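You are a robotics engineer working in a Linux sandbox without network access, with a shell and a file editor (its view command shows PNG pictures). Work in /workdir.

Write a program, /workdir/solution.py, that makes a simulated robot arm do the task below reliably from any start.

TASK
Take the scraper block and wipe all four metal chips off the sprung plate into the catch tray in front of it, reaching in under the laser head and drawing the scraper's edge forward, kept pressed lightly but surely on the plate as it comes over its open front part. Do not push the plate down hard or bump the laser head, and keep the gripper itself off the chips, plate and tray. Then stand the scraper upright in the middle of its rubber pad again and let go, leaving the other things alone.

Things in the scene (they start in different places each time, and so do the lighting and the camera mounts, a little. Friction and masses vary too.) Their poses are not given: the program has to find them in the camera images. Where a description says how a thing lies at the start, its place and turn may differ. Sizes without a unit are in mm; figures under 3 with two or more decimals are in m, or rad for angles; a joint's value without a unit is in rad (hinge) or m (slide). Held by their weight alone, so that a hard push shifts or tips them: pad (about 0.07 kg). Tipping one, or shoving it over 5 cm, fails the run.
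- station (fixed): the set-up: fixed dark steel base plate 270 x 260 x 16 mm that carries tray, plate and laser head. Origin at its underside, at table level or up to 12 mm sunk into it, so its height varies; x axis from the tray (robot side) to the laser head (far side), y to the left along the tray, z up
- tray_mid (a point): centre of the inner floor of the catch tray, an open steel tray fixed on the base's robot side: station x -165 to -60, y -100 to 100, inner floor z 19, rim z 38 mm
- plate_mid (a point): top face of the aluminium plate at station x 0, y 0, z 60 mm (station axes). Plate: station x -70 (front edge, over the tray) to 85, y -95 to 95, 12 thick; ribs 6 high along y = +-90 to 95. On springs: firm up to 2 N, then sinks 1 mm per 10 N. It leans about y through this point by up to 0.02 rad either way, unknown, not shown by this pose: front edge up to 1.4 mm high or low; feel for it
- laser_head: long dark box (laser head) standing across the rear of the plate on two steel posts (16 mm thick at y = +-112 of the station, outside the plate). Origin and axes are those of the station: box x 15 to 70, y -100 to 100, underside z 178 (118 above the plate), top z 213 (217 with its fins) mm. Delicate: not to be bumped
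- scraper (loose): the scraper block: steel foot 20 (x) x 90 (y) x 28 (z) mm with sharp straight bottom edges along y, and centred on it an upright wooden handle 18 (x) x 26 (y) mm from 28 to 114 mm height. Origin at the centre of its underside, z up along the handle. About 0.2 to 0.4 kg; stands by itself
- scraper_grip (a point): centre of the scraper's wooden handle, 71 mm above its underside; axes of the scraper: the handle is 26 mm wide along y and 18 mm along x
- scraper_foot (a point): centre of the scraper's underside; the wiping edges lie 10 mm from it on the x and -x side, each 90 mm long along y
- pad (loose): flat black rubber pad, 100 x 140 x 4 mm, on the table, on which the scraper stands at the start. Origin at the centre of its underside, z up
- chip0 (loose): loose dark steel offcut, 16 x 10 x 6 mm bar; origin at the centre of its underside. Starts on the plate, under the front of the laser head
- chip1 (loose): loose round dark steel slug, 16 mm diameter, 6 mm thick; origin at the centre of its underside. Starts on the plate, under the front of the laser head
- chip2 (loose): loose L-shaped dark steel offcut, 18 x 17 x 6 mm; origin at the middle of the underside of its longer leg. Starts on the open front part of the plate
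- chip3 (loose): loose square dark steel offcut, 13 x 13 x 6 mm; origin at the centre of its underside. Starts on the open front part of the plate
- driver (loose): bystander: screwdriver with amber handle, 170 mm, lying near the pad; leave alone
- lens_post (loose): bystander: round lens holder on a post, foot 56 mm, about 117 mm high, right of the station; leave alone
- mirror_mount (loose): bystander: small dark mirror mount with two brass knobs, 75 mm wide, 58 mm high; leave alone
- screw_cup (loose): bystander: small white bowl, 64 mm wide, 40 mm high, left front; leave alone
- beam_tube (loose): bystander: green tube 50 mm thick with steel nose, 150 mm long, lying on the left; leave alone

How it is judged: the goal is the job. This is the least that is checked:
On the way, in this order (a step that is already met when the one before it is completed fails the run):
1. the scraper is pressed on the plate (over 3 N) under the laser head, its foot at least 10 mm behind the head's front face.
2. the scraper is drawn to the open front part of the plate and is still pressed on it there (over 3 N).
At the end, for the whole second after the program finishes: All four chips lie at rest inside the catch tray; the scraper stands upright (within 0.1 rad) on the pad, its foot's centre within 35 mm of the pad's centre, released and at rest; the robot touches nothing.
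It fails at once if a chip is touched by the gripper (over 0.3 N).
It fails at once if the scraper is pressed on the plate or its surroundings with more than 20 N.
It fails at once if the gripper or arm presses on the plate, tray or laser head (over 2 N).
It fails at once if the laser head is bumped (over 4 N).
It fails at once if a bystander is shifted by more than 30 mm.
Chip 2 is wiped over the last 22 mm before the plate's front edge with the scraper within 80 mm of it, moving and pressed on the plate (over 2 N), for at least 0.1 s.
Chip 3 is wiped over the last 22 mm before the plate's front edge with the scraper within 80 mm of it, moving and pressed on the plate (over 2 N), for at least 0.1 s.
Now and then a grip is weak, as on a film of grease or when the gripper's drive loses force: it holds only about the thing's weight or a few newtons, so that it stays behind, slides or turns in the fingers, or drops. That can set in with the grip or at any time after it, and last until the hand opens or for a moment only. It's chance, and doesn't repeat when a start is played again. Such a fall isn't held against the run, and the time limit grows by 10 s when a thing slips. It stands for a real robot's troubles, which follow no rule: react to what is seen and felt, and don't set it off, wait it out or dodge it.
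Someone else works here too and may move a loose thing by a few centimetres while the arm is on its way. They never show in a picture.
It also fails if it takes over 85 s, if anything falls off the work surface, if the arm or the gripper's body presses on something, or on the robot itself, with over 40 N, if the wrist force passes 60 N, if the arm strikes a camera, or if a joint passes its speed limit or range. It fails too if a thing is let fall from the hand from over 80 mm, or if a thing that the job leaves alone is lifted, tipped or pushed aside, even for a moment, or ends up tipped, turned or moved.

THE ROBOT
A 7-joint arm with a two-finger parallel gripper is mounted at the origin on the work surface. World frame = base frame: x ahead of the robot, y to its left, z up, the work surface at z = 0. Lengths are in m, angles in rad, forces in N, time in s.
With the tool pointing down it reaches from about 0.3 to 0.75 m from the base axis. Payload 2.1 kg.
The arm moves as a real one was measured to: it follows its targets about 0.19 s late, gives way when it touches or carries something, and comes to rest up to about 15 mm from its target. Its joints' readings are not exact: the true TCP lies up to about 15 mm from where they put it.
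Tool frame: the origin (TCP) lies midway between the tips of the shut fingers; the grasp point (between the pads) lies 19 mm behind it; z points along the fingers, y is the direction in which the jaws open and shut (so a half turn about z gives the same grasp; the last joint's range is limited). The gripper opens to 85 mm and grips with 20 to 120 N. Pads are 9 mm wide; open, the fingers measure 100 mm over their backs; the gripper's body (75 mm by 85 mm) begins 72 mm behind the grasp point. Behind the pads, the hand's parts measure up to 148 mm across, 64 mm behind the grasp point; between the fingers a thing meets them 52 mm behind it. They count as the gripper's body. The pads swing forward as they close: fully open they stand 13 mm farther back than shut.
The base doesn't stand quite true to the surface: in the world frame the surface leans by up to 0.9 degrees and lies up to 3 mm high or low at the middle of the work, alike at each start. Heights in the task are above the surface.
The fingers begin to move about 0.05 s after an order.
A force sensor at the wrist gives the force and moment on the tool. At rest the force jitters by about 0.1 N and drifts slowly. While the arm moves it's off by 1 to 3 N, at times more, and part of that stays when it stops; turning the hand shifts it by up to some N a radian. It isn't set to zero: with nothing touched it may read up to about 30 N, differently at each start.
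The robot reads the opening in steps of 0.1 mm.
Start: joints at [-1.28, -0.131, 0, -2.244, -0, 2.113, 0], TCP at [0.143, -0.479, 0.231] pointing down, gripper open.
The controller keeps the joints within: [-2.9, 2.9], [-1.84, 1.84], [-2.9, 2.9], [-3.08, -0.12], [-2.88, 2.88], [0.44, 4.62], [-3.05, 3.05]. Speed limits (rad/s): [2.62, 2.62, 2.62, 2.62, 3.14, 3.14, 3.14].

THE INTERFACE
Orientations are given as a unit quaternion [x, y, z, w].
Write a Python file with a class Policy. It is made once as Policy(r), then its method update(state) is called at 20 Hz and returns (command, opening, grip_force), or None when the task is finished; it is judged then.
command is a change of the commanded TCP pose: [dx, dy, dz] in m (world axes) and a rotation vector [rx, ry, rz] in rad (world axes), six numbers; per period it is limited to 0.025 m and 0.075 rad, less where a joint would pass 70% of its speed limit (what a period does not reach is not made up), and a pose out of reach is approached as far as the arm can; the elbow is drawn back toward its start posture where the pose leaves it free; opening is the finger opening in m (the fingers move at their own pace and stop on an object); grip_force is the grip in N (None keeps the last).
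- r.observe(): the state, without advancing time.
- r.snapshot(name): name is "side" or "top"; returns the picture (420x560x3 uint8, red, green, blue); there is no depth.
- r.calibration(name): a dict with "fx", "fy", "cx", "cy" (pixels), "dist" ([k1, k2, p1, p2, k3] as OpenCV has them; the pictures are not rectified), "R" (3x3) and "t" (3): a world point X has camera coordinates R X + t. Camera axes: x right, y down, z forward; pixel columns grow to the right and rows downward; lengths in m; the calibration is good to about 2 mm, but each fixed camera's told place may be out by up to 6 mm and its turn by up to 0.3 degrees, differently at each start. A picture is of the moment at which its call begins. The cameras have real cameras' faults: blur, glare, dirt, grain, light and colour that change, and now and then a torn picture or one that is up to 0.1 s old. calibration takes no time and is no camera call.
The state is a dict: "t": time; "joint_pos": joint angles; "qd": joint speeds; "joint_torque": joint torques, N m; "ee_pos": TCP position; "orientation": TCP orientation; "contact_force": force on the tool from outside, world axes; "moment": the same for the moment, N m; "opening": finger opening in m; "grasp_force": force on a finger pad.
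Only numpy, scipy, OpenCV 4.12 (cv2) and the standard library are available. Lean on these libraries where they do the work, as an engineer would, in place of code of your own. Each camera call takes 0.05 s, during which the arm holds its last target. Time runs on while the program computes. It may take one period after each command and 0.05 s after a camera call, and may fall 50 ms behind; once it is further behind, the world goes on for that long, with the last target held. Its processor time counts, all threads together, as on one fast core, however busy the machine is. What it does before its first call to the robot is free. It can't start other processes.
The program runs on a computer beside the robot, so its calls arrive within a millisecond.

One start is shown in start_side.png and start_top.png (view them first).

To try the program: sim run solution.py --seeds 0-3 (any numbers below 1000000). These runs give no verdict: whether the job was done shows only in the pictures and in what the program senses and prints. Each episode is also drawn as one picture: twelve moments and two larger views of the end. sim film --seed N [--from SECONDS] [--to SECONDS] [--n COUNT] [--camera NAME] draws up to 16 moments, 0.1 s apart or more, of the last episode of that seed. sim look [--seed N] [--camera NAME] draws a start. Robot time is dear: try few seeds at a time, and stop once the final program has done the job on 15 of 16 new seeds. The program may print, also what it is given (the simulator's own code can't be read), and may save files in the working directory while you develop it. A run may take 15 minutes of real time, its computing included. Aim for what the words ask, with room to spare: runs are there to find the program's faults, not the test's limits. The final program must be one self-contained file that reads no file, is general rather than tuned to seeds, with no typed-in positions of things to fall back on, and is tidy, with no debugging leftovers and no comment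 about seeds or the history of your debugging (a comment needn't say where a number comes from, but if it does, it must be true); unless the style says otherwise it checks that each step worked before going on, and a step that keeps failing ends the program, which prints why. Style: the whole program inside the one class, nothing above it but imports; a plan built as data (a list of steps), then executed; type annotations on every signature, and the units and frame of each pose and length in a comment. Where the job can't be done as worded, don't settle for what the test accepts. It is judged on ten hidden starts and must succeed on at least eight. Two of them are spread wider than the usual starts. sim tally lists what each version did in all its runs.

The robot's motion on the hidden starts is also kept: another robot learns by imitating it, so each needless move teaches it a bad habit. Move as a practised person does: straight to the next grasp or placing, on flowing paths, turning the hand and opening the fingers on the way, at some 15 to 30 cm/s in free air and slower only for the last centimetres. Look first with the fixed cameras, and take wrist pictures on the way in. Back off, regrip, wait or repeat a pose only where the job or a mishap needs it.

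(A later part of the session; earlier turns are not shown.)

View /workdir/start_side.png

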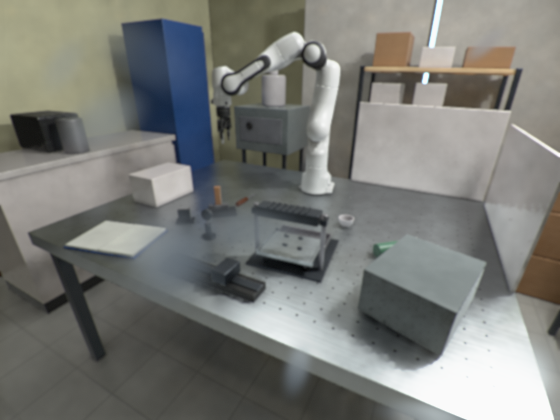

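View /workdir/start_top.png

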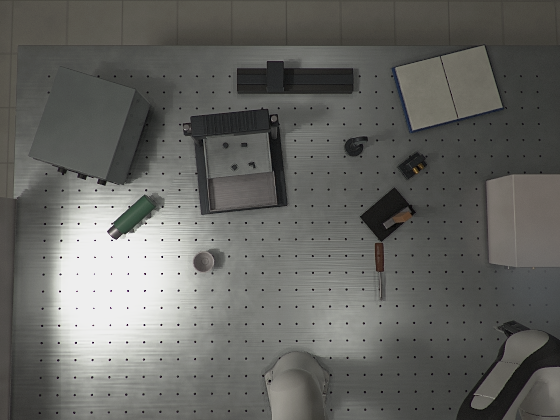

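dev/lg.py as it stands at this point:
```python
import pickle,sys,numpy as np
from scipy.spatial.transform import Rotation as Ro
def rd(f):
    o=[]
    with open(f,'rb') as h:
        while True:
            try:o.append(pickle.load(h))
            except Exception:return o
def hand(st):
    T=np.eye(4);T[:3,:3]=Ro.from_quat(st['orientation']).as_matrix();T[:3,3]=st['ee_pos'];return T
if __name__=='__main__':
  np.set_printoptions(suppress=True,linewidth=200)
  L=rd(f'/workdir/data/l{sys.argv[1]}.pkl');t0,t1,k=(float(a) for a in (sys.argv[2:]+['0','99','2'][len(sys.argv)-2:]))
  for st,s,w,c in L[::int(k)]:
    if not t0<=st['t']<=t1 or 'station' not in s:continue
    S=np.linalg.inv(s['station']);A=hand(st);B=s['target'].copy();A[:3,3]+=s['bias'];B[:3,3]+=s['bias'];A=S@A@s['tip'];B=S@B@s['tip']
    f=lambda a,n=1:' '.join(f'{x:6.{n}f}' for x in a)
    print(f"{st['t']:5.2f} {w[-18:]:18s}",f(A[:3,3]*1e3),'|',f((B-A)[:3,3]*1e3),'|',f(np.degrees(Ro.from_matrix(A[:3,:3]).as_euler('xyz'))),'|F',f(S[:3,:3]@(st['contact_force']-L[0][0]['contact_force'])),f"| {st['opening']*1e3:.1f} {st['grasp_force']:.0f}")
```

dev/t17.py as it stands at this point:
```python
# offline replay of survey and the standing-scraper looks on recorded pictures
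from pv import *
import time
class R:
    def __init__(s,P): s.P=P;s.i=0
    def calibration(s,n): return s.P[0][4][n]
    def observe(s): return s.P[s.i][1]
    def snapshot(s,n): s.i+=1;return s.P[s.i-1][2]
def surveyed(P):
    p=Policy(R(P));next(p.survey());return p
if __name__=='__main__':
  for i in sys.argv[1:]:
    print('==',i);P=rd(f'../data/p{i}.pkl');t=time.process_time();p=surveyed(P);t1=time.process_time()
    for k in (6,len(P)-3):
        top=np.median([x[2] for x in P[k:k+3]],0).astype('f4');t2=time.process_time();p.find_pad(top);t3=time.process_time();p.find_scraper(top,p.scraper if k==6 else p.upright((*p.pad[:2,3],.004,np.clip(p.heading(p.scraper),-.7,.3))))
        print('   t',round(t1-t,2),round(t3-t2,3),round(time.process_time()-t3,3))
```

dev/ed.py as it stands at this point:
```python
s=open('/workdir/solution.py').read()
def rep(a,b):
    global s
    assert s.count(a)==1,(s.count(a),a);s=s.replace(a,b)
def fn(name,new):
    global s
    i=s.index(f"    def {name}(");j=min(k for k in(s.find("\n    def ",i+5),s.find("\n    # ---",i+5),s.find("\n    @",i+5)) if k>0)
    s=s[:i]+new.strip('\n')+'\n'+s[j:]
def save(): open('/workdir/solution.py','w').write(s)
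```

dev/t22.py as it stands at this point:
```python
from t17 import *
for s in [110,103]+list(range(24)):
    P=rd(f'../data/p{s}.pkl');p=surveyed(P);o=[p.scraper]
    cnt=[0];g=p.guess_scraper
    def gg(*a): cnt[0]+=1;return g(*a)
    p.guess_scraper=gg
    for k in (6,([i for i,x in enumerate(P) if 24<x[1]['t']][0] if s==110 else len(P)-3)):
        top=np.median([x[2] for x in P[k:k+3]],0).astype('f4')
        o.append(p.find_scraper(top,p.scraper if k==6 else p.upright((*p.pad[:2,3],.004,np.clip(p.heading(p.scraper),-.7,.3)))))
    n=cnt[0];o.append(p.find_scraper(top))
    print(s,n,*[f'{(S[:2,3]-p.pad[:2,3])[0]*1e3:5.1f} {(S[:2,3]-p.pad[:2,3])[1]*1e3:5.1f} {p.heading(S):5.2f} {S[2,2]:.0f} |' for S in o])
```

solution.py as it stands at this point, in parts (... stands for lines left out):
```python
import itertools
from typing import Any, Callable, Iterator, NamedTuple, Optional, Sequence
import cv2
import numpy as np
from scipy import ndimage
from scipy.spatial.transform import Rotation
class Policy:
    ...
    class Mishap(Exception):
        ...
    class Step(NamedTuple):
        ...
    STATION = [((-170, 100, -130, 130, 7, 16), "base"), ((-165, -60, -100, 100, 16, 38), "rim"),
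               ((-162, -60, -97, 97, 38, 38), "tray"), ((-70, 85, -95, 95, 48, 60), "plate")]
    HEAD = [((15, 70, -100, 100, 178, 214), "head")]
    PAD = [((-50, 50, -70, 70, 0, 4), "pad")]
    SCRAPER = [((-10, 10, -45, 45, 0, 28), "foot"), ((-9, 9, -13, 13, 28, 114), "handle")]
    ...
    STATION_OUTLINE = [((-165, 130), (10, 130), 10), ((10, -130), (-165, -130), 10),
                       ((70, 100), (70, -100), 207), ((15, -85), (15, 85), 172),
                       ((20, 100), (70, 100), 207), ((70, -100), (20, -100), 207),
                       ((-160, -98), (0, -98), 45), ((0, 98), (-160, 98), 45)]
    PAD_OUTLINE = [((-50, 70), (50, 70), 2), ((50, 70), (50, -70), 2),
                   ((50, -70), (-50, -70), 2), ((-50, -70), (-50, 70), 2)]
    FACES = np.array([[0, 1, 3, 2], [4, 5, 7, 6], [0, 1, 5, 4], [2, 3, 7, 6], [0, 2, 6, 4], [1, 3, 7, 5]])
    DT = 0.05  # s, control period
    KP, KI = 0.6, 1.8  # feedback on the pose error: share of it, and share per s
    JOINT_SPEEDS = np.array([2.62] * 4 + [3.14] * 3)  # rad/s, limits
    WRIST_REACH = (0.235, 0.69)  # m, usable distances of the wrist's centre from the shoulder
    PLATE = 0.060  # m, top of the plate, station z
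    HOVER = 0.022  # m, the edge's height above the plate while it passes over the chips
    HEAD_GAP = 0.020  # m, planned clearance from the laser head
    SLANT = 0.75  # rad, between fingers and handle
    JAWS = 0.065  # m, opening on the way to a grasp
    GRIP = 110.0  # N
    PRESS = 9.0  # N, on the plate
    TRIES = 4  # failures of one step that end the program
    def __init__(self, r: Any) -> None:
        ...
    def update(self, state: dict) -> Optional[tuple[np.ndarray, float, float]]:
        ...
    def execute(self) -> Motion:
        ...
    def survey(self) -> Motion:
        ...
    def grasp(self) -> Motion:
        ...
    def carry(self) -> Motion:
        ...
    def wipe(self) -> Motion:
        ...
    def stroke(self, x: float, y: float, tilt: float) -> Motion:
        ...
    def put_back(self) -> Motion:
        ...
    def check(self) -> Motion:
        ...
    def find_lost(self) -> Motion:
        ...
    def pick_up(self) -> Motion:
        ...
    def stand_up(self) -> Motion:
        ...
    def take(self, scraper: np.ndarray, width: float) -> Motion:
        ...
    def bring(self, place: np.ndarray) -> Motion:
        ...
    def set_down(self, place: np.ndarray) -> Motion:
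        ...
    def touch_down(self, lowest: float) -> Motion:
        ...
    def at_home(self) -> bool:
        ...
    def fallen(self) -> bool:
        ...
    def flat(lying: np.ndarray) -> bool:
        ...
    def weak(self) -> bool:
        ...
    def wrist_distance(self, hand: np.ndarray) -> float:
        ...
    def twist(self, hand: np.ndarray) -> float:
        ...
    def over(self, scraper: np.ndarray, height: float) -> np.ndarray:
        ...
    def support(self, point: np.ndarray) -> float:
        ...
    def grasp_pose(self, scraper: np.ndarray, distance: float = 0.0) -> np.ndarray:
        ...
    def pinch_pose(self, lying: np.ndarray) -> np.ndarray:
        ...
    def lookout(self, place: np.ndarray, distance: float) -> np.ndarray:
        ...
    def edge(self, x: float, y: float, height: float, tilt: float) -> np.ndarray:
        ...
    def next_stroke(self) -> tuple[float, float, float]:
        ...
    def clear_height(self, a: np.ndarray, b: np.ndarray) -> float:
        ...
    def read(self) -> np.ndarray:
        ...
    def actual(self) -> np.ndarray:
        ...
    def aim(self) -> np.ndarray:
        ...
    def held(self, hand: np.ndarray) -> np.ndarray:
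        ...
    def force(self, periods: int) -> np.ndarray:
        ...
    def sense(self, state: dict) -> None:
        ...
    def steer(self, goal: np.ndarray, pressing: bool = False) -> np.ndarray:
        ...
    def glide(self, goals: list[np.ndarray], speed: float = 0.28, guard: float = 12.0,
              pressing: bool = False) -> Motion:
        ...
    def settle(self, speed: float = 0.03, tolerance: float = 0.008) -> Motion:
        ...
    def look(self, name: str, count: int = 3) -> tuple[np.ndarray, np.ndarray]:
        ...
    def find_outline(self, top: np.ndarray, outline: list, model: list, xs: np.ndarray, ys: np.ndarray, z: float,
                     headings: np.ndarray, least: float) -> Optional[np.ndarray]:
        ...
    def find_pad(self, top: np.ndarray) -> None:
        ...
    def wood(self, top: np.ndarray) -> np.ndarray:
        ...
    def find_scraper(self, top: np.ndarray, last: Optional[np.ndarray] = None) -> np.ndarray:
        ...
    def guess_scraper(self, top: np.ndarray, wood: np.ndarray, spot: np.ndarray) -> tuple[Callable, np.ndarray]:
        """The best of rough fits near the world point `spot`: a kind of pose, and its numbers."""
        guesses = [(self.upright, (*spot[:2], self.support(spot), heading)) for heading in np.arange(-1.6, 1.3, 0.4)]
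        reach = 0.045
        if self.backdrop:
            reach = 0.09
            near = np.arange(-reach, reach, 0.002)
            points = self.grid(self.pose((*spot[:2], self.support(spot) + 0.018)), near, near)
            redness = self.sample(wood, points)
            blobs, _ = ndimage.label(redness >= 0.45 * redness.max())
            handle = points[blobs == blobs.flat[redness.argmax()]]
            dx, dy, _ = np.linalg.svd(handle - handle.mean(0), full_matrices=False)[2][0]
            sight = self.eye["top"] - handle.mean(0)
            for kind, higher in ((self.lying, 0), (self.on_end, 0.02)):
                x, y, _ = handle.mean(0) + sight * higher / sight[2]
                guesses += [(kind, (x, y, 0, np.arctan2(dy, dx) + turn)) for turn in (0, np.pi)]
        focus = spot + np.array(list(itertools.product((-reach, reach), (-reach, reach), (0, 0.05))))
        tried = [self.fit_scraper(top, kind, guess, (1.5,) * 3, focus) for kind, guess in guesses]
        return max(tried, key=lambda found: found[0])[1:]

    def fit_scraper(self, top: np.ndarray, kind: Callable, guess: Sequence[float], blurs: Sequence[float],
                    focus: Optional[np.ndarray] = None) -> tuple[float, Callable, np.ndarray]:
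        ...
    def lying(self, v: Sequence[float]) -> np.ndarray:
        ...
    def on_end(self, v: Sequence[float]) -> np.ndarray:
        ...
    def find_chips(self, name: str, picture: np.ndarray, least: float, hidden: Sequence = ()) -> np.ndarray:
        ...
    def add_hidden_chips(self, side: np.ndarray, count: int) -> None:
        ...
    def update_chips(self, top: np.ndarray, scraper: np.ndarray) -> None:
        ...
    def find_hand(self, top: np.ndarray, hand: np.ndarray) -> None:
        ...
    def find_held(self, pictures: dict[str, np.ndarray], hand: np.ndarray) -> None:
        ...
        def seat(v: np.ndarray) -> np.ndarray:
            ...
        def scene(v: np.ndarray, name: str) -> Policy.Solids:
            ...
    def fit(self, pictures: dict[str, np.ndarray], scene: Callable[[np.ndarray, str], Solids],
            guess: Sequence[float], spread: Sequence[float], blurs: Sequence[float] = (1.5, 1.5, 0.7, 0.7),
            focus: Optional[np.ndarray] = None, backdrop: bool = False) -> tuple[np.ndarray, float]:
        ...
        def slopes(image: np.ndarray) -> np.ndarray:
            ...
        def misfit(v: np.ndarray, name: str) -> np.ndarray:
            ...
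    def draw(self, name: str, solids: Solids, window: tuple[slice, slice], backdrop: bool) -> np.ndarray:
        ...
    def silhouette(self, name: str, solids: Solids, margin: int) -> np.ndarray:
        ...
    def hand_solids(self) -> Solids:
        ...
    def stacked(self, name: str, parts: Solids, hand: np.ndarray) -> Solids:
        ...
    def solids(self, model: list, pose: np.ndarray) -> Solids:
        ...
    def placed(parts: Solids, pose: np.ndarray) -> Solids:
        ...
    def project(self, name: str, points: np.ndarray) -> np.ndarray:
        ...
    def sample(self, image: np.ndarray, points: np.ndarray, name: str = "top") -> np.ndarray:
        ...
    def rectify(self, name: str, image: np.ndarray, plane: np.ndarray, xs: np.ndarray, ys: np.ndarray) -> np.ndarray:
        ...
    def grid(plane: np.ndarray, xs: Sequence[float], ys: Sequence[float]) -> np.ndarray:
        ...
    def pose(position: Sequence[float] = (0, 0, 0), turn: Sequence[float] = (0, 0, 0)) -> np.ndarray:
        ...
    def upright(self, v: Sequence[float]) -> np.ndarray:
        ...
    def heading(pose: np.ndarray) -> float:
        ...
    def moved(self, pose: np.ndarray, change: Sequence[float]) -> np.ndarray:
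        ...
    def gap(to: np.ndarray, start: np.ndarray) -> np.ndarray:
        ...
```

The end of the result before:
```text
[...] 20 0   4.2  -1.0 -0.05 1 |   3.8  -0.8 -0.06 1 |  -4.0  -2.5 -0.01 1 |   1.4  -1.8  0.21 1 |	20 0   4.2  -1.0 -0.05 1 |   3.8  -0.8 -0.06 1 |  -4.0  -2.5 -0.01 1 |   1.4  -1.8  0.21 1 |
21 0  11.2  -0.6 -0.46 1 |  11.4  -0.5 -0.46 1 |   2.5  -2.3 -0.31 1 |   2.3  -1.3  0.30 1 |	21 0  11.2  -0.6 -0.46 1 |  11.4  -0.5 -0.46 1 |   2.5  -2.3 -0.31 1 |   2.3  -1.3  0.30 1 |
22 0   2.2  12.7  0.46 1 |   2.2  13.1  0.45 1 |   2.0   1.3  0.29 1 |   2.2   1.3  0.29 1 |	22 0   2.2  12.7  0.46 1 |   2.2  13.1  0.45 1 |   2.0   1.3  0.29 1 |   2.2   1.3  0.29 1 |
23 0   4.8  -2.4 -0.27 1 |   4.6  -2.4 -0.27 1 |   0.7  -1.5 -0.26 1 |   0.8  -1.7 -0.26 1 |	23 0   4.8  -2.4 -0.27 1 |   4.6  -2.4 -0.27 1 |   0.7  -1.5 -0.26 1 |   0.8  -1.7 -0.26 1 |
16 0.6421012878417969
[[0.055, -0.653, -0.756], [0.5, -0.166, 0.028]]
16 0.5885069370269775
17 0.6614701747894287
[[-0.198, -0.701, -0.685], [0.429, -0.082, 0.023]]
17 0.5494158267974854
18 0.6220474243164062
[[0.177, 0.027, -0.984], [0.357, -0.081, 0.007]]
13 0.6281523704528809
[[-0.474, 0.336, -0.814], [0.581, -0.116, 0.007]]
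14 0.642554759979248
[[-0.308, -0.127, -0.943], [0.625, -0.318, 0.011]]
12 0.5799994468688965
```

```bash
cd /workdir; (cat solution.py dev/tail.py; cat <<'E'

_Rb = Policy
class Policy(_Rb):
    def survey(s):
        yield from super().survey()
        k=1 if int(abs(s.cal['top']['t'][0])*1e6)%2 else -1
        s.scraper=s.moved(s.scraper,(.03*k,-.025*k,0,0,0,.3*k));s.pad=s.moved(s.pad,(-.02*k,-.03*k,0,0,0,.1));s.chips[0]+=(-.015,.025*k)
        print('shift',k)
E
) > dev/rec.py; bash dev/go2.sh 110-111 | grep -v -e " id" -e drawn; cd dev; python3 lg.py 110 2 6 4
```

```text
seed 110: ran (35.48 s, 1.88 s of it while the program computed)
  peaks (forces smoothed over 0.04 s; joint_speed as a share of its limit): {'wrist_N': 28.41, 'joint_speed': 0.49}
  printed:
    shift -1
    2.5 s, grasp: the scraper has fallen over
    7.1 s, pick up the fallen scraper: something is in the way
    7.8 s, find the scraper: something is in the way
    Done: the plate is clear and the scraper stands on its pad.
seed 111: ran (23.19 s, 1.24 s of it while the program computed)
  peaks (forces smoothed over 0.04 s; joint_speed as a share of its limit): {'wrist_N': 7.23, 'joint_speed': 0.3}
  printed:
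    shift -1
    Done: the plate is clear and the scraper stands on its pad.
2 run
 2.16 grasp/glide        -389.9 -464.9  147.2 |   19.8   12.7   -5.5 | -179.1   38.5 -105.2 |F   -0.3   -0.6   -1.8 | 65.0 0
 2.36 grasp/settle       -372.8 -454.7  138.2 |    3.6    3.0    3.1 | -180.0   42.2 -107.5 |F    0.4    0.1   -1.6 | 65.0 0
 3.27 pick_up/glide      -375.2 -450.0  140.7 |    0.1    4.3    7.9 |  180.0   42.8 -108.0 |F   -0.2   -0.1   -1.1 | 59.1 0
 3.47 pick_up/glide      -374.4 -447.3  143.3 |   -0.5    1.6   22.8 |  179.7   43.4 -108.2 |F   -0.4   -0.4   -1.8 | 52.0 0
 3.67 pick_up/glide      -373.4 -448.4  158.1 |   -0.5    2.2   14.1 |  179.8   43.3 -108.1 |F   -0.8    0.3   -1.8 | 52.0 0
 3.87 pick_up/glide      -370.1 -452.6  177.4 |   -2.0    5.7   -4.5 | -179.2   41.1 -107.6 |F   -1.7   -0.6   -0.3 | 52.0 0
 4.07 pick_up/glide      -366.1 -451.6  177.1 |   -3.6    3.7   -3.3 | -178.7   36.8 -107.2 |F   -1.0   -0.1   -1.2 | 52.0 0
 4.27 pick_up/glide      -363.7 -450.0  170.0 |   -3.0    0.9    4.9 | -178.9   29.9 -106.5 |F   -0.5   -0.6   -1.8 | 52.0 0
 4.47 pick_up/glide      -361.5 -452.3  175.7 |   -1.9    1.8    0.5 | -178.6   21.4 -105.8 |F   -0.8    0.2    1.0 | 52.0 0
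 4.67 pick_up/glide      -359.7 -453.0  179.4 |   -0.3    1.1   -1.9 | -178.3   11.7 -105.1 |F   -0.5    0.3    0.0 | 52.0 0
 4.87 pick_up/glide      -357.5 -451.1  176.9 |    1.0   -2.4    2.0 | -178.4    2.0 -104.3 |F    0.3   -0.0   -0.8 | 52.0 0
 5.07 pick_up/glide      -355.0 -452.1  177.9 |    1.9   -2.8    2.3 | -178.5   -7.9 -103.6 |F   -0.4   -0.8   -0.6 | 52.0 0
 5.27 pick_up/glide      -349.8 -450.8  180.8 |   -0.2   -5.4    0.6 | -178.4  -17.5 -102.8 |F    0.6   -0.0    0.5 | 52.0 0
 5.47 pick_up/glide      -348.6 -451.1  181.4 |    1.3   -6.2    1.0 | -178.7  -26.5 -102.1 |F   -0.9   -0.1    0.2 | 52.0 0
 5.67 pick_up/glide      -348.2 -453.4  181.6 |    3.1   -4.8    1.7 | -179.0  -34.2 -101.5 |F    0.4    0.2    0.9 | 52.0 0
 5.87 pick_up/glide      -346.1 -454.8  182.4 |    2.3   -4.0   -4.8 | -179.4  -40.3 -100.9 |F   -1.0    0.4    0.9 | 52.0 0
```

```bash
cd /workdir/dev; cat > t23.py <<'E'
from t17 import *
from multiprocessing import Pool
def job(a):
    s,k=a;P=rd(f'../data/p{s}.pkl');p=surveyed(P)
    if isinstance(k,float): k=[i for i,x in enumerate(P) if x[0]=='top' and x[1]['t']>k][0]
    top=np.median([x[2] for x in P[k:][:3]],0).astype('f4');sc=[];f=p.fit_scraper
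    def ff(*a):
        r=f(*a);sc.append(r[0]);return r
    p.fit_scraper=ff;S=p.find_scraper(top)
    return f'{s} {k} up {max(sc[:8]):.3f} flat {max(sc[8:10]):.3f} end {max(sc[10:12]):.3f} ratio {(1-max(sc[8:12]))/(1-max(sc[:8])):.2f} {S[2,:3].round(1)}',overlay(p,'top',top.astype('u1'),p.solids(p.SCRAPER,S),S[:3,3],45,4)
with Pool(4) as Q: R=Q.map(job,[(110,6),(110,-3),(111,6),(103,6),(103,-3)]+[(s,k) for s in range(12) for k in(6,-3)]+[(12,19.),(13,7.),(14,7.),(16,17.),(17,17.),(18,17.),(20,11.),(21,14.)])
print('\n'.join(r[0] for r in R));mosaic([r[1] for r in R[:3]+R[-5:]],4,'/tmp/a.png')
E
OMP_NUM_THREADS=1 python3 t23.py
```

View /tmp/a.png

```text
110 6 up 0.543 flat 0.510 end 0.552 ratio 0.98 [ 0.  -1.  -0.3]
110 -3 up 0.476 flat 0.451 end 0.455 ratio 1.04 [0. 0. 1.]
111 6 up 0.357 flat 0.314 end 0.318 ratio 1.06 [0. 0. 1.]
103 6 up 0.615 flat 0.539 end 0.562 ratio 1.14 [0. 0. 1.]
103 -3 up 0.679 flat 0.644 end 0.656 ratio 1.07 [0. 0. 1.]
0 6 up 0.809 flat 0.683 end 0.733 ratio 1.40 [0. 0. 1.]
0 -3 up 0.835 flat 0.701 end 0.769 ratio 1.40 [0. 0. 1.]
1 6 up 0.800 flat 0.698 end 0.763 ratio 1.18 [0. 0. 1.]
1 -3 up 0.787 flat 0.674 end 0.746 ratio 1.19 [0. 0. 1.]
2 6 up 0.642 flat 0.583 end 0.593 ratio 1.14 [0. 0. 1.]
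2 -3 up 0.743 flat 0.672 end 0.665 ratio 1.28 [0. 0. 1.]
3 6 up 0.765 flat 0.619 end 0.701 ratio 1.27 [0. 0. 1.]
3 -3 up 0.820 flat 0.775 end 0.767 ratio 1.25 [0. 0. 1.]
4 6 up 0.620 flat 0.532 end 0.622 ratio 1.00 [ 0.  -0.9 -0.3]
4 -3 up 0.675 flat 0.582 end 0.638 ratio 1.12 [0. 0. 1.]
5 6 up 0.743 flat 0.684 end 0.693 ratio 1.19 [0. 0. 1.]
5 -3 up 0.796 flat 0.732 end 0.771 ratio 1.12 [0. 0. 1.]
6 6 up 0.819 flat 0.753 end 0.762 ratio 1.31 [0. 0. 1.]
6 -3 up 0.771 flat 0.670 end 0.699 ratio 1.32 [0. 0. 1.]
7 6 up 0.734 flat 0.631 end 0.677 ratio 1.21 [0. 0. 1.]
7 -3 up 0.734 flat 0.635 end 0.682 ratio 1.19 [0. 0. 1.]
8 6 up 0.579 flat 0.521 end 0.544 ratio 1.08 [0. 0. 1.]
8 -3 up 0.625 flat 0.551 end 0.577 ratio 1.13 [0. 0. 1.]
9 6 up 0.609 flat 0.546 end 0.601 ratio 1.02 [0. 0. 1.]
9 -3 up 0.645 flat 0.609 end 0.622 ratio 1.06 [0. 0. 1.]
10 6 up 0.749 flat 0.656 end 0.666 ratio 1.33 [0. 0. 1.]
10 -3 up 0.758 flat 0.655 end 0.675 ratio 1.35 [0. 0. 1.]
11 6 up 0.720 flat 0.565 end 0.608 ratio 1.40 [0. 0. 1.]
11 -3 up 0.718 flat 0.560 end 0.603 ratio 1.41 [0. 0. 1.]
12 21 up 0.929 flat 0.896 end 0.908 ratio 1.30 [0. 0. 1.]
13 9 up 0.792 flat 0.899 end 0.785 ratio 0.49 [1. 0. 0.]
14 9 up 0.696 flat 0.922 end 0.726 ratio 0.26 [1. 0. 0.]
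16 19 up 0.742 flat 0.734 end 0.752 ratio 0.96 [ 0.  -1.  -0.3]
17 19 up 0.750 flat 0.773 end 0.787 ratio 0.85 [ 0.  -0.9 -0.3]
18 19 up 0.535 flat 0.883 end 0.581 ratio 0.25 [1. 0. 0.]
20 15 up 0.757 flat 0.797 end 0.785 ratio 0.83 [1. 0. 0.]
21 18 up 0.574 flat 0.809 end 0.479 ratio 0.45 [0.9 0.  0.3]
```

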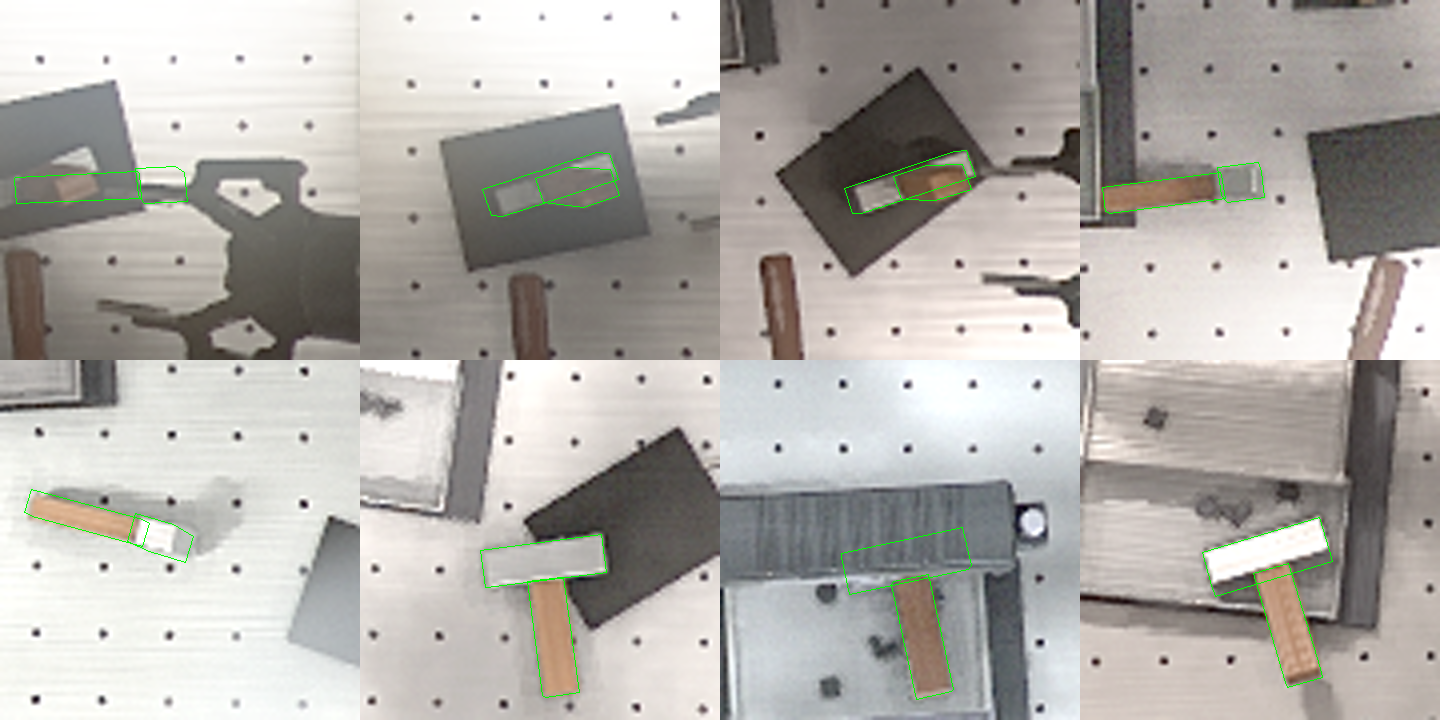

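```bash
cd /workdir/dev; python3 - <<'E'
s=open('t23.py').read()
s=s.replace("r=f(*a);sc.append(r[0]);return r","""r=f(*a);sc.append(r[0])
        m=cv2.GaussianBlur(p.silhouette('top',p.solids(p.SCRAPER,r[1](r[2]))[1:],0).astype('f4'),(0,0),1.5);W=np.maximum(p.wood(top)-1.3*p.other_wood,0)
        px=p.project('top',a[4]);(x0,y0),(x1,y1)=px.min(0).astype(int),px.max(0).astype(int);m=m[y0:y1,x0:x1];W=W[y0:y1,x0:x1]
        cc.append((m*W).sum()/np.linalg.norm(m)/np.linalg.norm(W));return r""").replace("sc=[];","sc=[];cc=[];")
s=s.replace("{S[2,:3].round(1)}","cc {cc[np.argmax(sc[:8])]:.2f} {cc[8+np.argmax(sc[8:10])]:.2f} {cc[10+np.argmax(sc[10:12])]:.2f} prod {max(np.multiply(sc,cc)[8:12])/max(np.multiply(sc,cc)[:8]):.2f}")
open('t24.py','w').write(s)
E
OMP_NUM_THREADS=1 python3 t24.py
```

```text
110 6 up 0.543 flat 0.510 end 0.552 ratio 0.98 cc 0.88 0.66 0.67 prod 0.77
110 -3 up 0.476 flat 0.451 end 0.455 ratio 1.04 cc 0.86 0.62 0.65 prod 0.73
111 6 up 0.357 flat 0.314 end 0.318 ratio 1.06 cc 0.95 0.78 0.81 prod 0.76
103 6 up 0.615 flat 0.539 end 0.562 ratio 1.14 cc 0.67 0.72 0.65 prod 0.94
103 -3 up 0.679 flat 0.644 end 0.656 ratio 1.07 cc 0.79 0.75 0.75 prod 0.94
0 6 up 0.809 flat 0.683 end 0.733 ratio 1.40 cc 0.95 0.80 0.82 prod 0.77
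0 -3 up 0.835 flat 0.701 end 0.769 ratio 1.40 cc 0.96 0.80 0.81 prod 0.78
1 6 up 0.800 flat 0.698 end 0.763 ratio 1.18 cc 0.95 0.80 0.83 prod 0.83
1 -3 up 0.787 flat 0.674 end 0.746 ratio 1.19 cc 0.94 0.81 0.84 prod 0.85
2 6 up 0.642 flat 0.583 end 0.593 ratio 1.14 cc 0.96 0.78 0.80 prod 0.77
2 -3 up 0.743 flat 0.672 end 0.665 ratio 1.28 cc 0.97 0.77 0.80 prod 0.74
3 6 up 0.765 flat 0.619 end 0.701 ratio 1.27 cc 0.97 0.84 0.85 prod 0.80
3 -3 up 0.820 flat 0.775 end 0.767 ratio 1.25 cc 0.97 0.83 0.87 prod 0.84
4 6 up 0.620 flat 0.532 end 0.622 ratio 1.00 cc 0.72 0.69 0.64 prod 0.88
4 -3 up 0.675 flat 0.582 end 0.638 ratio 1.12 cc 0.69 0.66 0.61 prod 0.84
5 6 up 0.743 flat 0.684 end 0.693 ratio 1.19 cc 0.94 0.83 0.86 prod 0.85
5 -3 up 0.796 flat 0.732 end 0.771 ratio 1.12 cc 0.94 0.83 0.87 prod 0.89
6 6 up 0.819 flat 0.753 end 0.762 ratio 1.31 cc 0.95 0.88 0.89 prod 0.86
6 -3 up 0.771 flat 0.670 end 0.699 ratio 1.32 cc 0.96 0.84 0.87 prod 0.82
7 6 up 0.734 flat 0.631 end 0.677 ratio 1.21 cc 0.96 0.83 0.84 prod 0.80
7 -3 up 0.734 flat 0.635 end 0.682 ratio 1.19 cc 0.95 0.82 0.83 prod 0.81
8 6 up 0.579 flat 0.521 end 0.544 ratio 1.08 cc 0.82 0.76 0.74 prod 0.85
8 -3 up 0.625 flat 0.551 end 0.577 ratio 1.13 cc 0.87 0.80 0.77 prod 0.82
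9 6 up 0.609 flat 0.546 end 0.601 ratio 1.02 cc 0.93 0.65 0.70 prod 0.74
9 -3 up 0.645 flat 0.609 end 0.622 ratio 1.06 cc 0.93 0.67 0.70 prod 0.73
10 6 up 0.749 flat 0.656 end 0.666 ratio 1.33 cc 0.98 0.82 0.83 prod 0.75
10 -3 up 0.758 flat 0.655 end 0.675 ratio 1.35 cc 0.98 0.81 0.81 prod 0.74
11 6 up 0.720 flat 0.565 end 0.608 ratio 1.40 cc 0.93 0.77 0.83 prod 0.75
11 -3 up 0.718 flat 0.560 end 0.603 ratio 1.41 cc 0.93 0.74 0.80 prod 0.72
12 21 up 0.929 flat 0.896 end 0.908 ratio 1.30 cc 0.92 0.60 0.61 prod 0.65
13 9 up 0.792 flat 0.899 end 0.785 ratio 0.49 cc 0.77 0.98 0.98 prod 1.42
14 9 up 0.696 flat 0.922 end 0.726 ratio 0.26 cc 0.65 0.94 0.97 prod 1.92
16 19 up 0.742 flat 0.734 end 0.752 ratio 0.96 cc 0.74 0.89 0.96 prod 1.31
17 19 up 0.750 flat 0.773 end 0.787 ratio 0.85 cc 0.73 0.91 0.96 prod 1.37
18 19 up 0.535 flat 0.883 end 0.581 ratio 0.25 cc 0.66 0.98 0.98 prod 2.37
20 15 up 0.757 flat 0.797 end 0.785 ratio 0.83 cc 0.61 0.99 0.99 prod 1.57
21 18 up 0.574 flat 0.809 end 0.479 ratio 0.45 cc 0.51 0.98 0.95 prod 2.55
```

```bash
cd /workdir/dev; OMP_NUM_THREADS=1 python3 - <<'E'
from ed import *
rep('''        tried = [self.fit_scraper(top, kind, guess, (1.5,) * 3, focus) for kind, guess in guesses]
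        return max(tried, key=lambda found: found[0])[1:]
''','''        tried = []
        for kind, guess in guesses:
            share, _, v = self.fit_scraper(top, kind, guess, (1.5,) * 3, focus)
            covered = wood[self.silhouette("top", self.solids(self.SCRAPER[1:], kind(v)), 0) > 0]
            match = np.maximum(covered, 0).sum() / np.sqrt(len(covered) + 1)
            tried.append((share * match * (1.1 if kind == self.upright else 1.0), kind, v))
        return max(tried, key=lambda found: found[0])[1:]
''')
rep('''        """The best of rough fits near the world point `spot`: a kind of pose, and its numbers."""''','''        """The best of rough fits near the world point `spot`: a kind of pose, and its numbers. The
        handle must also match the red patch in `wood`, and in doubt the scraper stands."""''')
save()
E
OMP_NUM_THREADS=1 python3 t22.py > /tmp/o3; paste /tmp/o2 /tmp/o3; OMP_NUM_THREADS=1 python3 t23.py | awk '{print $1,$2,$11,$12,$13,$14}' | tr '\n' ';'
```

```text
110 0 -11.8  11.5  0.37 1 | -11.7  11.8  0.36 1 |   2.6   2.1  0.31 1 |   2.6   2.2  0.31 1 |	110 1 -11.8  11.5  0.37 1 | -11.7  11.6  0.36 1 |  96.6 530.4 -1.58 1 |  96.6 530.4 -1.58 1 |
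103 0   3.8   0.8  0.44 1 |   3.7   0.7  0.45 1 |   3.1   0.5  0.30 1 |   2.9   0.5  0.30 1 |	103 0   3.8   0.8  0.44 1 |   3.7   0.7  0.45 1 |   3.1   0.5  0.30 1 |   2.9   0.5  0.30 1 |
0 0   2.4   1.6 -0.24 1 |   2.4   1.7 -0.24 1 |   1.7   4.0 -0.22 1 |   1.8   4.0 -0.22 1 |	0 0   2.4   1.6 -0.24 1 |   2.4   1.7 -0.24 1 |   1.7   4.0 -0.22 1 |   1.8   4.0 -0.22 1 |
1 0  -7.6 -12.4 -0.19 1 |  -7.4 -12.4 -0.18 1 |   0.2   4.6 -0.17 1 |   0.6   5.0 -0.15 1 |	1 0  -7.6 -12.4 -0.19 1 |  -7.4 -12.4 -0.18 1 |   0.2   4.6 -0.17 1 |   0.6   5.0 -0.15 1 |
2 0  -5.7   6.7 -0.28 1 |  -5.8   6.2 -0.27 1 |   0.6   2.0 -0.28 1 |   1.0   4.2 -0.28 1 |	2 0  -5.7   6.7 -0.28 1 |  -5.8   6.2 -0.27 1 |   0.6   2.0 -0.28 1 |   1.0   4.2 -0.28 1 |
3 0 -14.5  -3.2  0.49 1 | -14.5  -3.0  0.49 1 |   2.5   2.1  0.31 1 |   2.5   2.2  0.31 1 |	3 0 -14.5  -3.2  0.49 1 | -14.5  -3.0  0.49 1 |   2.5   2.1  0.31 1 |   2.5   2.2  0.31 1 |
4 0   2.7   0.3  0.53 1 |   2.6   0.4  0.52 1 |   1.4   4.2  0.31 1 |   1.5   4.1  0.32 1 |	4 0   6.5  -6.6  0.57 1 |   5.0  -3.5  0.53 1 |   1.4   4.2  0.31 1 |   1.5   4.1  0.32 1 |
5 0  -2.3   1.9  0.26 1 |  -2.7   2.3  0.25 1 |   1.0   1.7  0.25 1 |  -0.5   6.1  0.26 1 |	5 0  -2.3   1.9  0.26 1 |  -2.7   2.3  0.25 1 |   1.0   1.7  0.25 1 |  -0.5   6.1  0.26 1 |
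6 0   6.5 -11.6  0.20 1 |   6.5 -11.9  0.19 1 |   1.0   2.6  0.20 1 |   0.9   2.5  0.20 1 |	6 0   6.5 -11.6  0.20 1 |   6.5 -11.9  0.19 1 |   1.0   2.6  0.20 1 |   0.9   2.5  0.20 1 |
7 0   6.3   1.7  0.21 1 |   6.4   1.7  0.21 1 |   2.5   6.3  0.21 1 |   2.2   6.2  0.19 1 |	7 0   6.3   1.7  0.21 1 |   6.4   1.7  0.21 1 |   2.5   6.3  0.21 1 |   2.5   6.1  0.22 1 |
8 0  -5.2  -8.2 -0.37 1 |  -5.1  -7.9 -0.36 1 |  -0.7  -0.0 -0.36 1 |  -0.8  -0.3 -0.36 1 |	8 0  -5.2  -8.2 -0.37 1 |  -5.1  -7.9 -0.36 1 |  -0.7  -0.0 -0.36 1 |  -0.8  -0.3 -0.36 1 |
9 0  12.1  10.0  0.09 1 |  12.3   9.7  0.10 1 |   0.7   2.6  0.08 1 |   0.3   2.2  0.06 1 |	9 0  12.1  10.0  0.09 1 |  12.3   9.7  0.10 1 |   0.7   2.6  0.08 1 |   0.9   2.5  0.08 1 |
10 0  -1.9  -6.4 -0.20 1 |  -2.1  -6.5 -0.21 1 |   0.3   2.2 -0.18 1 |   0.5   2.2 -0.18 1 |	10 0  -1.9  -6.4 -0.20 1 |  -2.1  -6.5 -0.21 1 |   0.3   2.2 -0.18 1 |   0.5   2.2 -0.18 1 |
11 0 -10.3 -13.5 -0.09 1 | -10.6 -13.6 -0.10 1 |  -1.0   1.2 -0.08 1 |  -1.0   1.1 -0.08 1 |	11 0 -10.3 -13.5 -0.09 1 | -10.6 -13.6 -0.10 1 |  -1.0   1.2 -0.08 1 |  -1.0   1.1 -0.08 1 |
12 0  16.5   3.1 -0.12 1 |  16.3   3.2 -0.12 1 |   2.9  -1.8 -0.09 1 |   3.1  -2.0 -0.09 1 |	12 0  16.5   3.1 -0.12 1 |  16.3   3.2 -0.12 1 |   2.9  -1.8 -0.09 1 |   3.1  -2.0 -0.09 1 |
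13 0  -8.3   5.8 -0.24 1 |  -8.2   6.3 -0.23 1 |   2.5   1.5 -0.14 1 |   2.0   3.4  0.30 1 |	13 0  -7.7   6.0 -0.21 1 |  -8.1   6.3 -0.23 1 |   2.3   1.8 -0.04 1 |   2.0   3.4  0.30 1 |
14 0 -17.8 -22.1  0.50 1 | -18.1 -21.9  0.50 1 |   1.0   1.9  0.28 1 |   1.8   1.7  0.29 1 |	14 0 -17.8 -22.1  0.50 1 | -18.1 -21.9  0.50 1 |   1.0   1.9  0.28 1 |   1.8   1.7  0.29 1 |
15 0  -4.7 -12.5 -0.02 1 |  -4.3 -12.7 -0.01 1 |   2.2   2.3 -0.12 1 |   2.4   1.7 -0.11 1 |	15 0  -4.7 -12.5 -0.02 1 |  -4.3 -12.7 -0.01 1 |   2.2   2.3 -0.12 1 |   2.4   1.7 -0.11 1 |
16 0 -12.6   7.4  0.23 1 | -13.8   7.7  0.20 1 |   2.0   2.5  0.04 1 |   3.5   2.9 -0.67 1 |	16 0 -12.6   7.4  0.23 1 | -13.8   7.7  0.20 1 |   2.0   2.5  0.04 1 |   3.2   2.7 -0.67 1 |
17 0  17.1   1.5 -0.08 1 |  17.0   1.6 -0.08 1 |  -1.6   0.4 -0.10 1 |  -0.3   2.7 -0.67 1 |	17 0  17.1   1.5 -0.08 1 |  17.0   1.6 -0.08 1 |  -1.6   0.4 -0.10 1 |  -0.5   2.2 -0.67 1 |
18 0  11.1  -9.0  0.60 1 |  11.5  -9.6  0.60 1 |   0.4   4.6  0.30 1 |   0.4   4.6  0.30 1 |	18 0  11.1  -9.0  0.60 1 |  11.5  -9.6  0.60 1 |   0.4   4.6  0.30 1 |   0.4   4.6  0.30 1 |
19 0 -13.4  -7.6 -0.22 1 | -13.7  -7.1 -0.22 1 |  -1.2  -3.0 -0.22 1 |  -1.1  -3.1 -0.22 1 |	19 0 -13.4  -7.6 -0.22 1 | -13.7  -7.1 -0.22 1 |  -1.2  -3.0 -0.22 1 |  -1.1  -3.1 -0.22 1 |
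20 0   4.2  -1.0 -0.05 1 |   3.8  -0.8 -0.06 1 |  -4.0  -2.5 -0.01 1 |   1.4  -1.8  0.21 1 |	20 0   4.2  -1.0 -0.05 1 |   3.8  -0.8 -0.06 1 |  -4.0  -2.5 -0.01 1 |   1.4  -1.8  0.21 1 |
21 0  11.2  -0.6 -0.46 1 |  11.4  -0.5 -0.46 1 |   2.5  -2.3 -0.31 1 |   2.3  -1.3  0.30 1 |	21 0  11.2  -0.6 -0.46 1 |  11.4  -0.5 -0.46 1 |   2.5  -2.3 -0.31 1 |   2.3  -1.3  0.30 1 |
22 0   2.2  12.7  0.46 1 |   2.2  13.1  0.45 1 |   2.0   1.3  0.29 1 |   2.2   1.3  0.29 1 |	22 0   2.2  12.7  0.46 1 |   2.2  13.1  0.45 1 |   2.0   1.3  0.29 1 |   2.2   1.3  0.29 1 |
23 0   4.8  -2.4 -0.27 1 |   4.6  -2.4 -0.27 1 |   0.7  -1.5 -0.26 1 |   0.8  -1.7 -0.26 1 |	23 0   4.8  -2.4 -0.27 1 |   4.6  -2.4 -0.27 1 |   0.7  -1.5 -0.26 1 |   0.8  -1.7 -0.26 1 |
110 6 [0. 0. 1.] ;110 -3 [0. 0. 1.] ;111 6 [0. 0. 1.] ;103 6 [0. 0. 1.] ;103 -3 [0. 0. 1.] ;0 6 [0. 0. 1.] ;0 -3 [0. 0. 1.] ;1 6 [0. 0. 1.] ;1 -3 [0. 0. 1.] ;2 6 [0. 0. 1.] ;2 -3 [0. 0. 1.] ;3 6 [0. 0. 1.] ;3 -3 [0. 0. 1.] ;4 6 [0. 0. 1.] ;4 -3 [0. 0. 1.] ;5 6 [0. 0. 1.] ;5 -3 [0. 0. 1.] ;6 6 [0. 0. 1.] ;6 -3 [0. 0. 1.] ;7 6 [0. 0. 1.] ;7 -3 [0. 0. 1.] ;8 6 [0. 0. 1.] ;8 -3 [0. 0. 1.] ;9 6 [0. 0. 1.] ;9 -3 [0. 0. 1.] ;10 6 [0. 0. 1.] ;10 -3 [0. 0. 1.] ;11 6 [0. 0. 1.] ;11 -3 [0. 0. 1.] ;12 21 [0. 0. 1.] ;13 9 [1. 0. 0.] ;14 9 [1. 0. 0.] ;16 19 [ 0. -1. -0.3];17 19 [ 0. -0.9 -0.3];18 19 [1. 0. 0.] ;20 15 [1. 0. 0.] ;21 18 [0.9 0. 0.3] ;
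```

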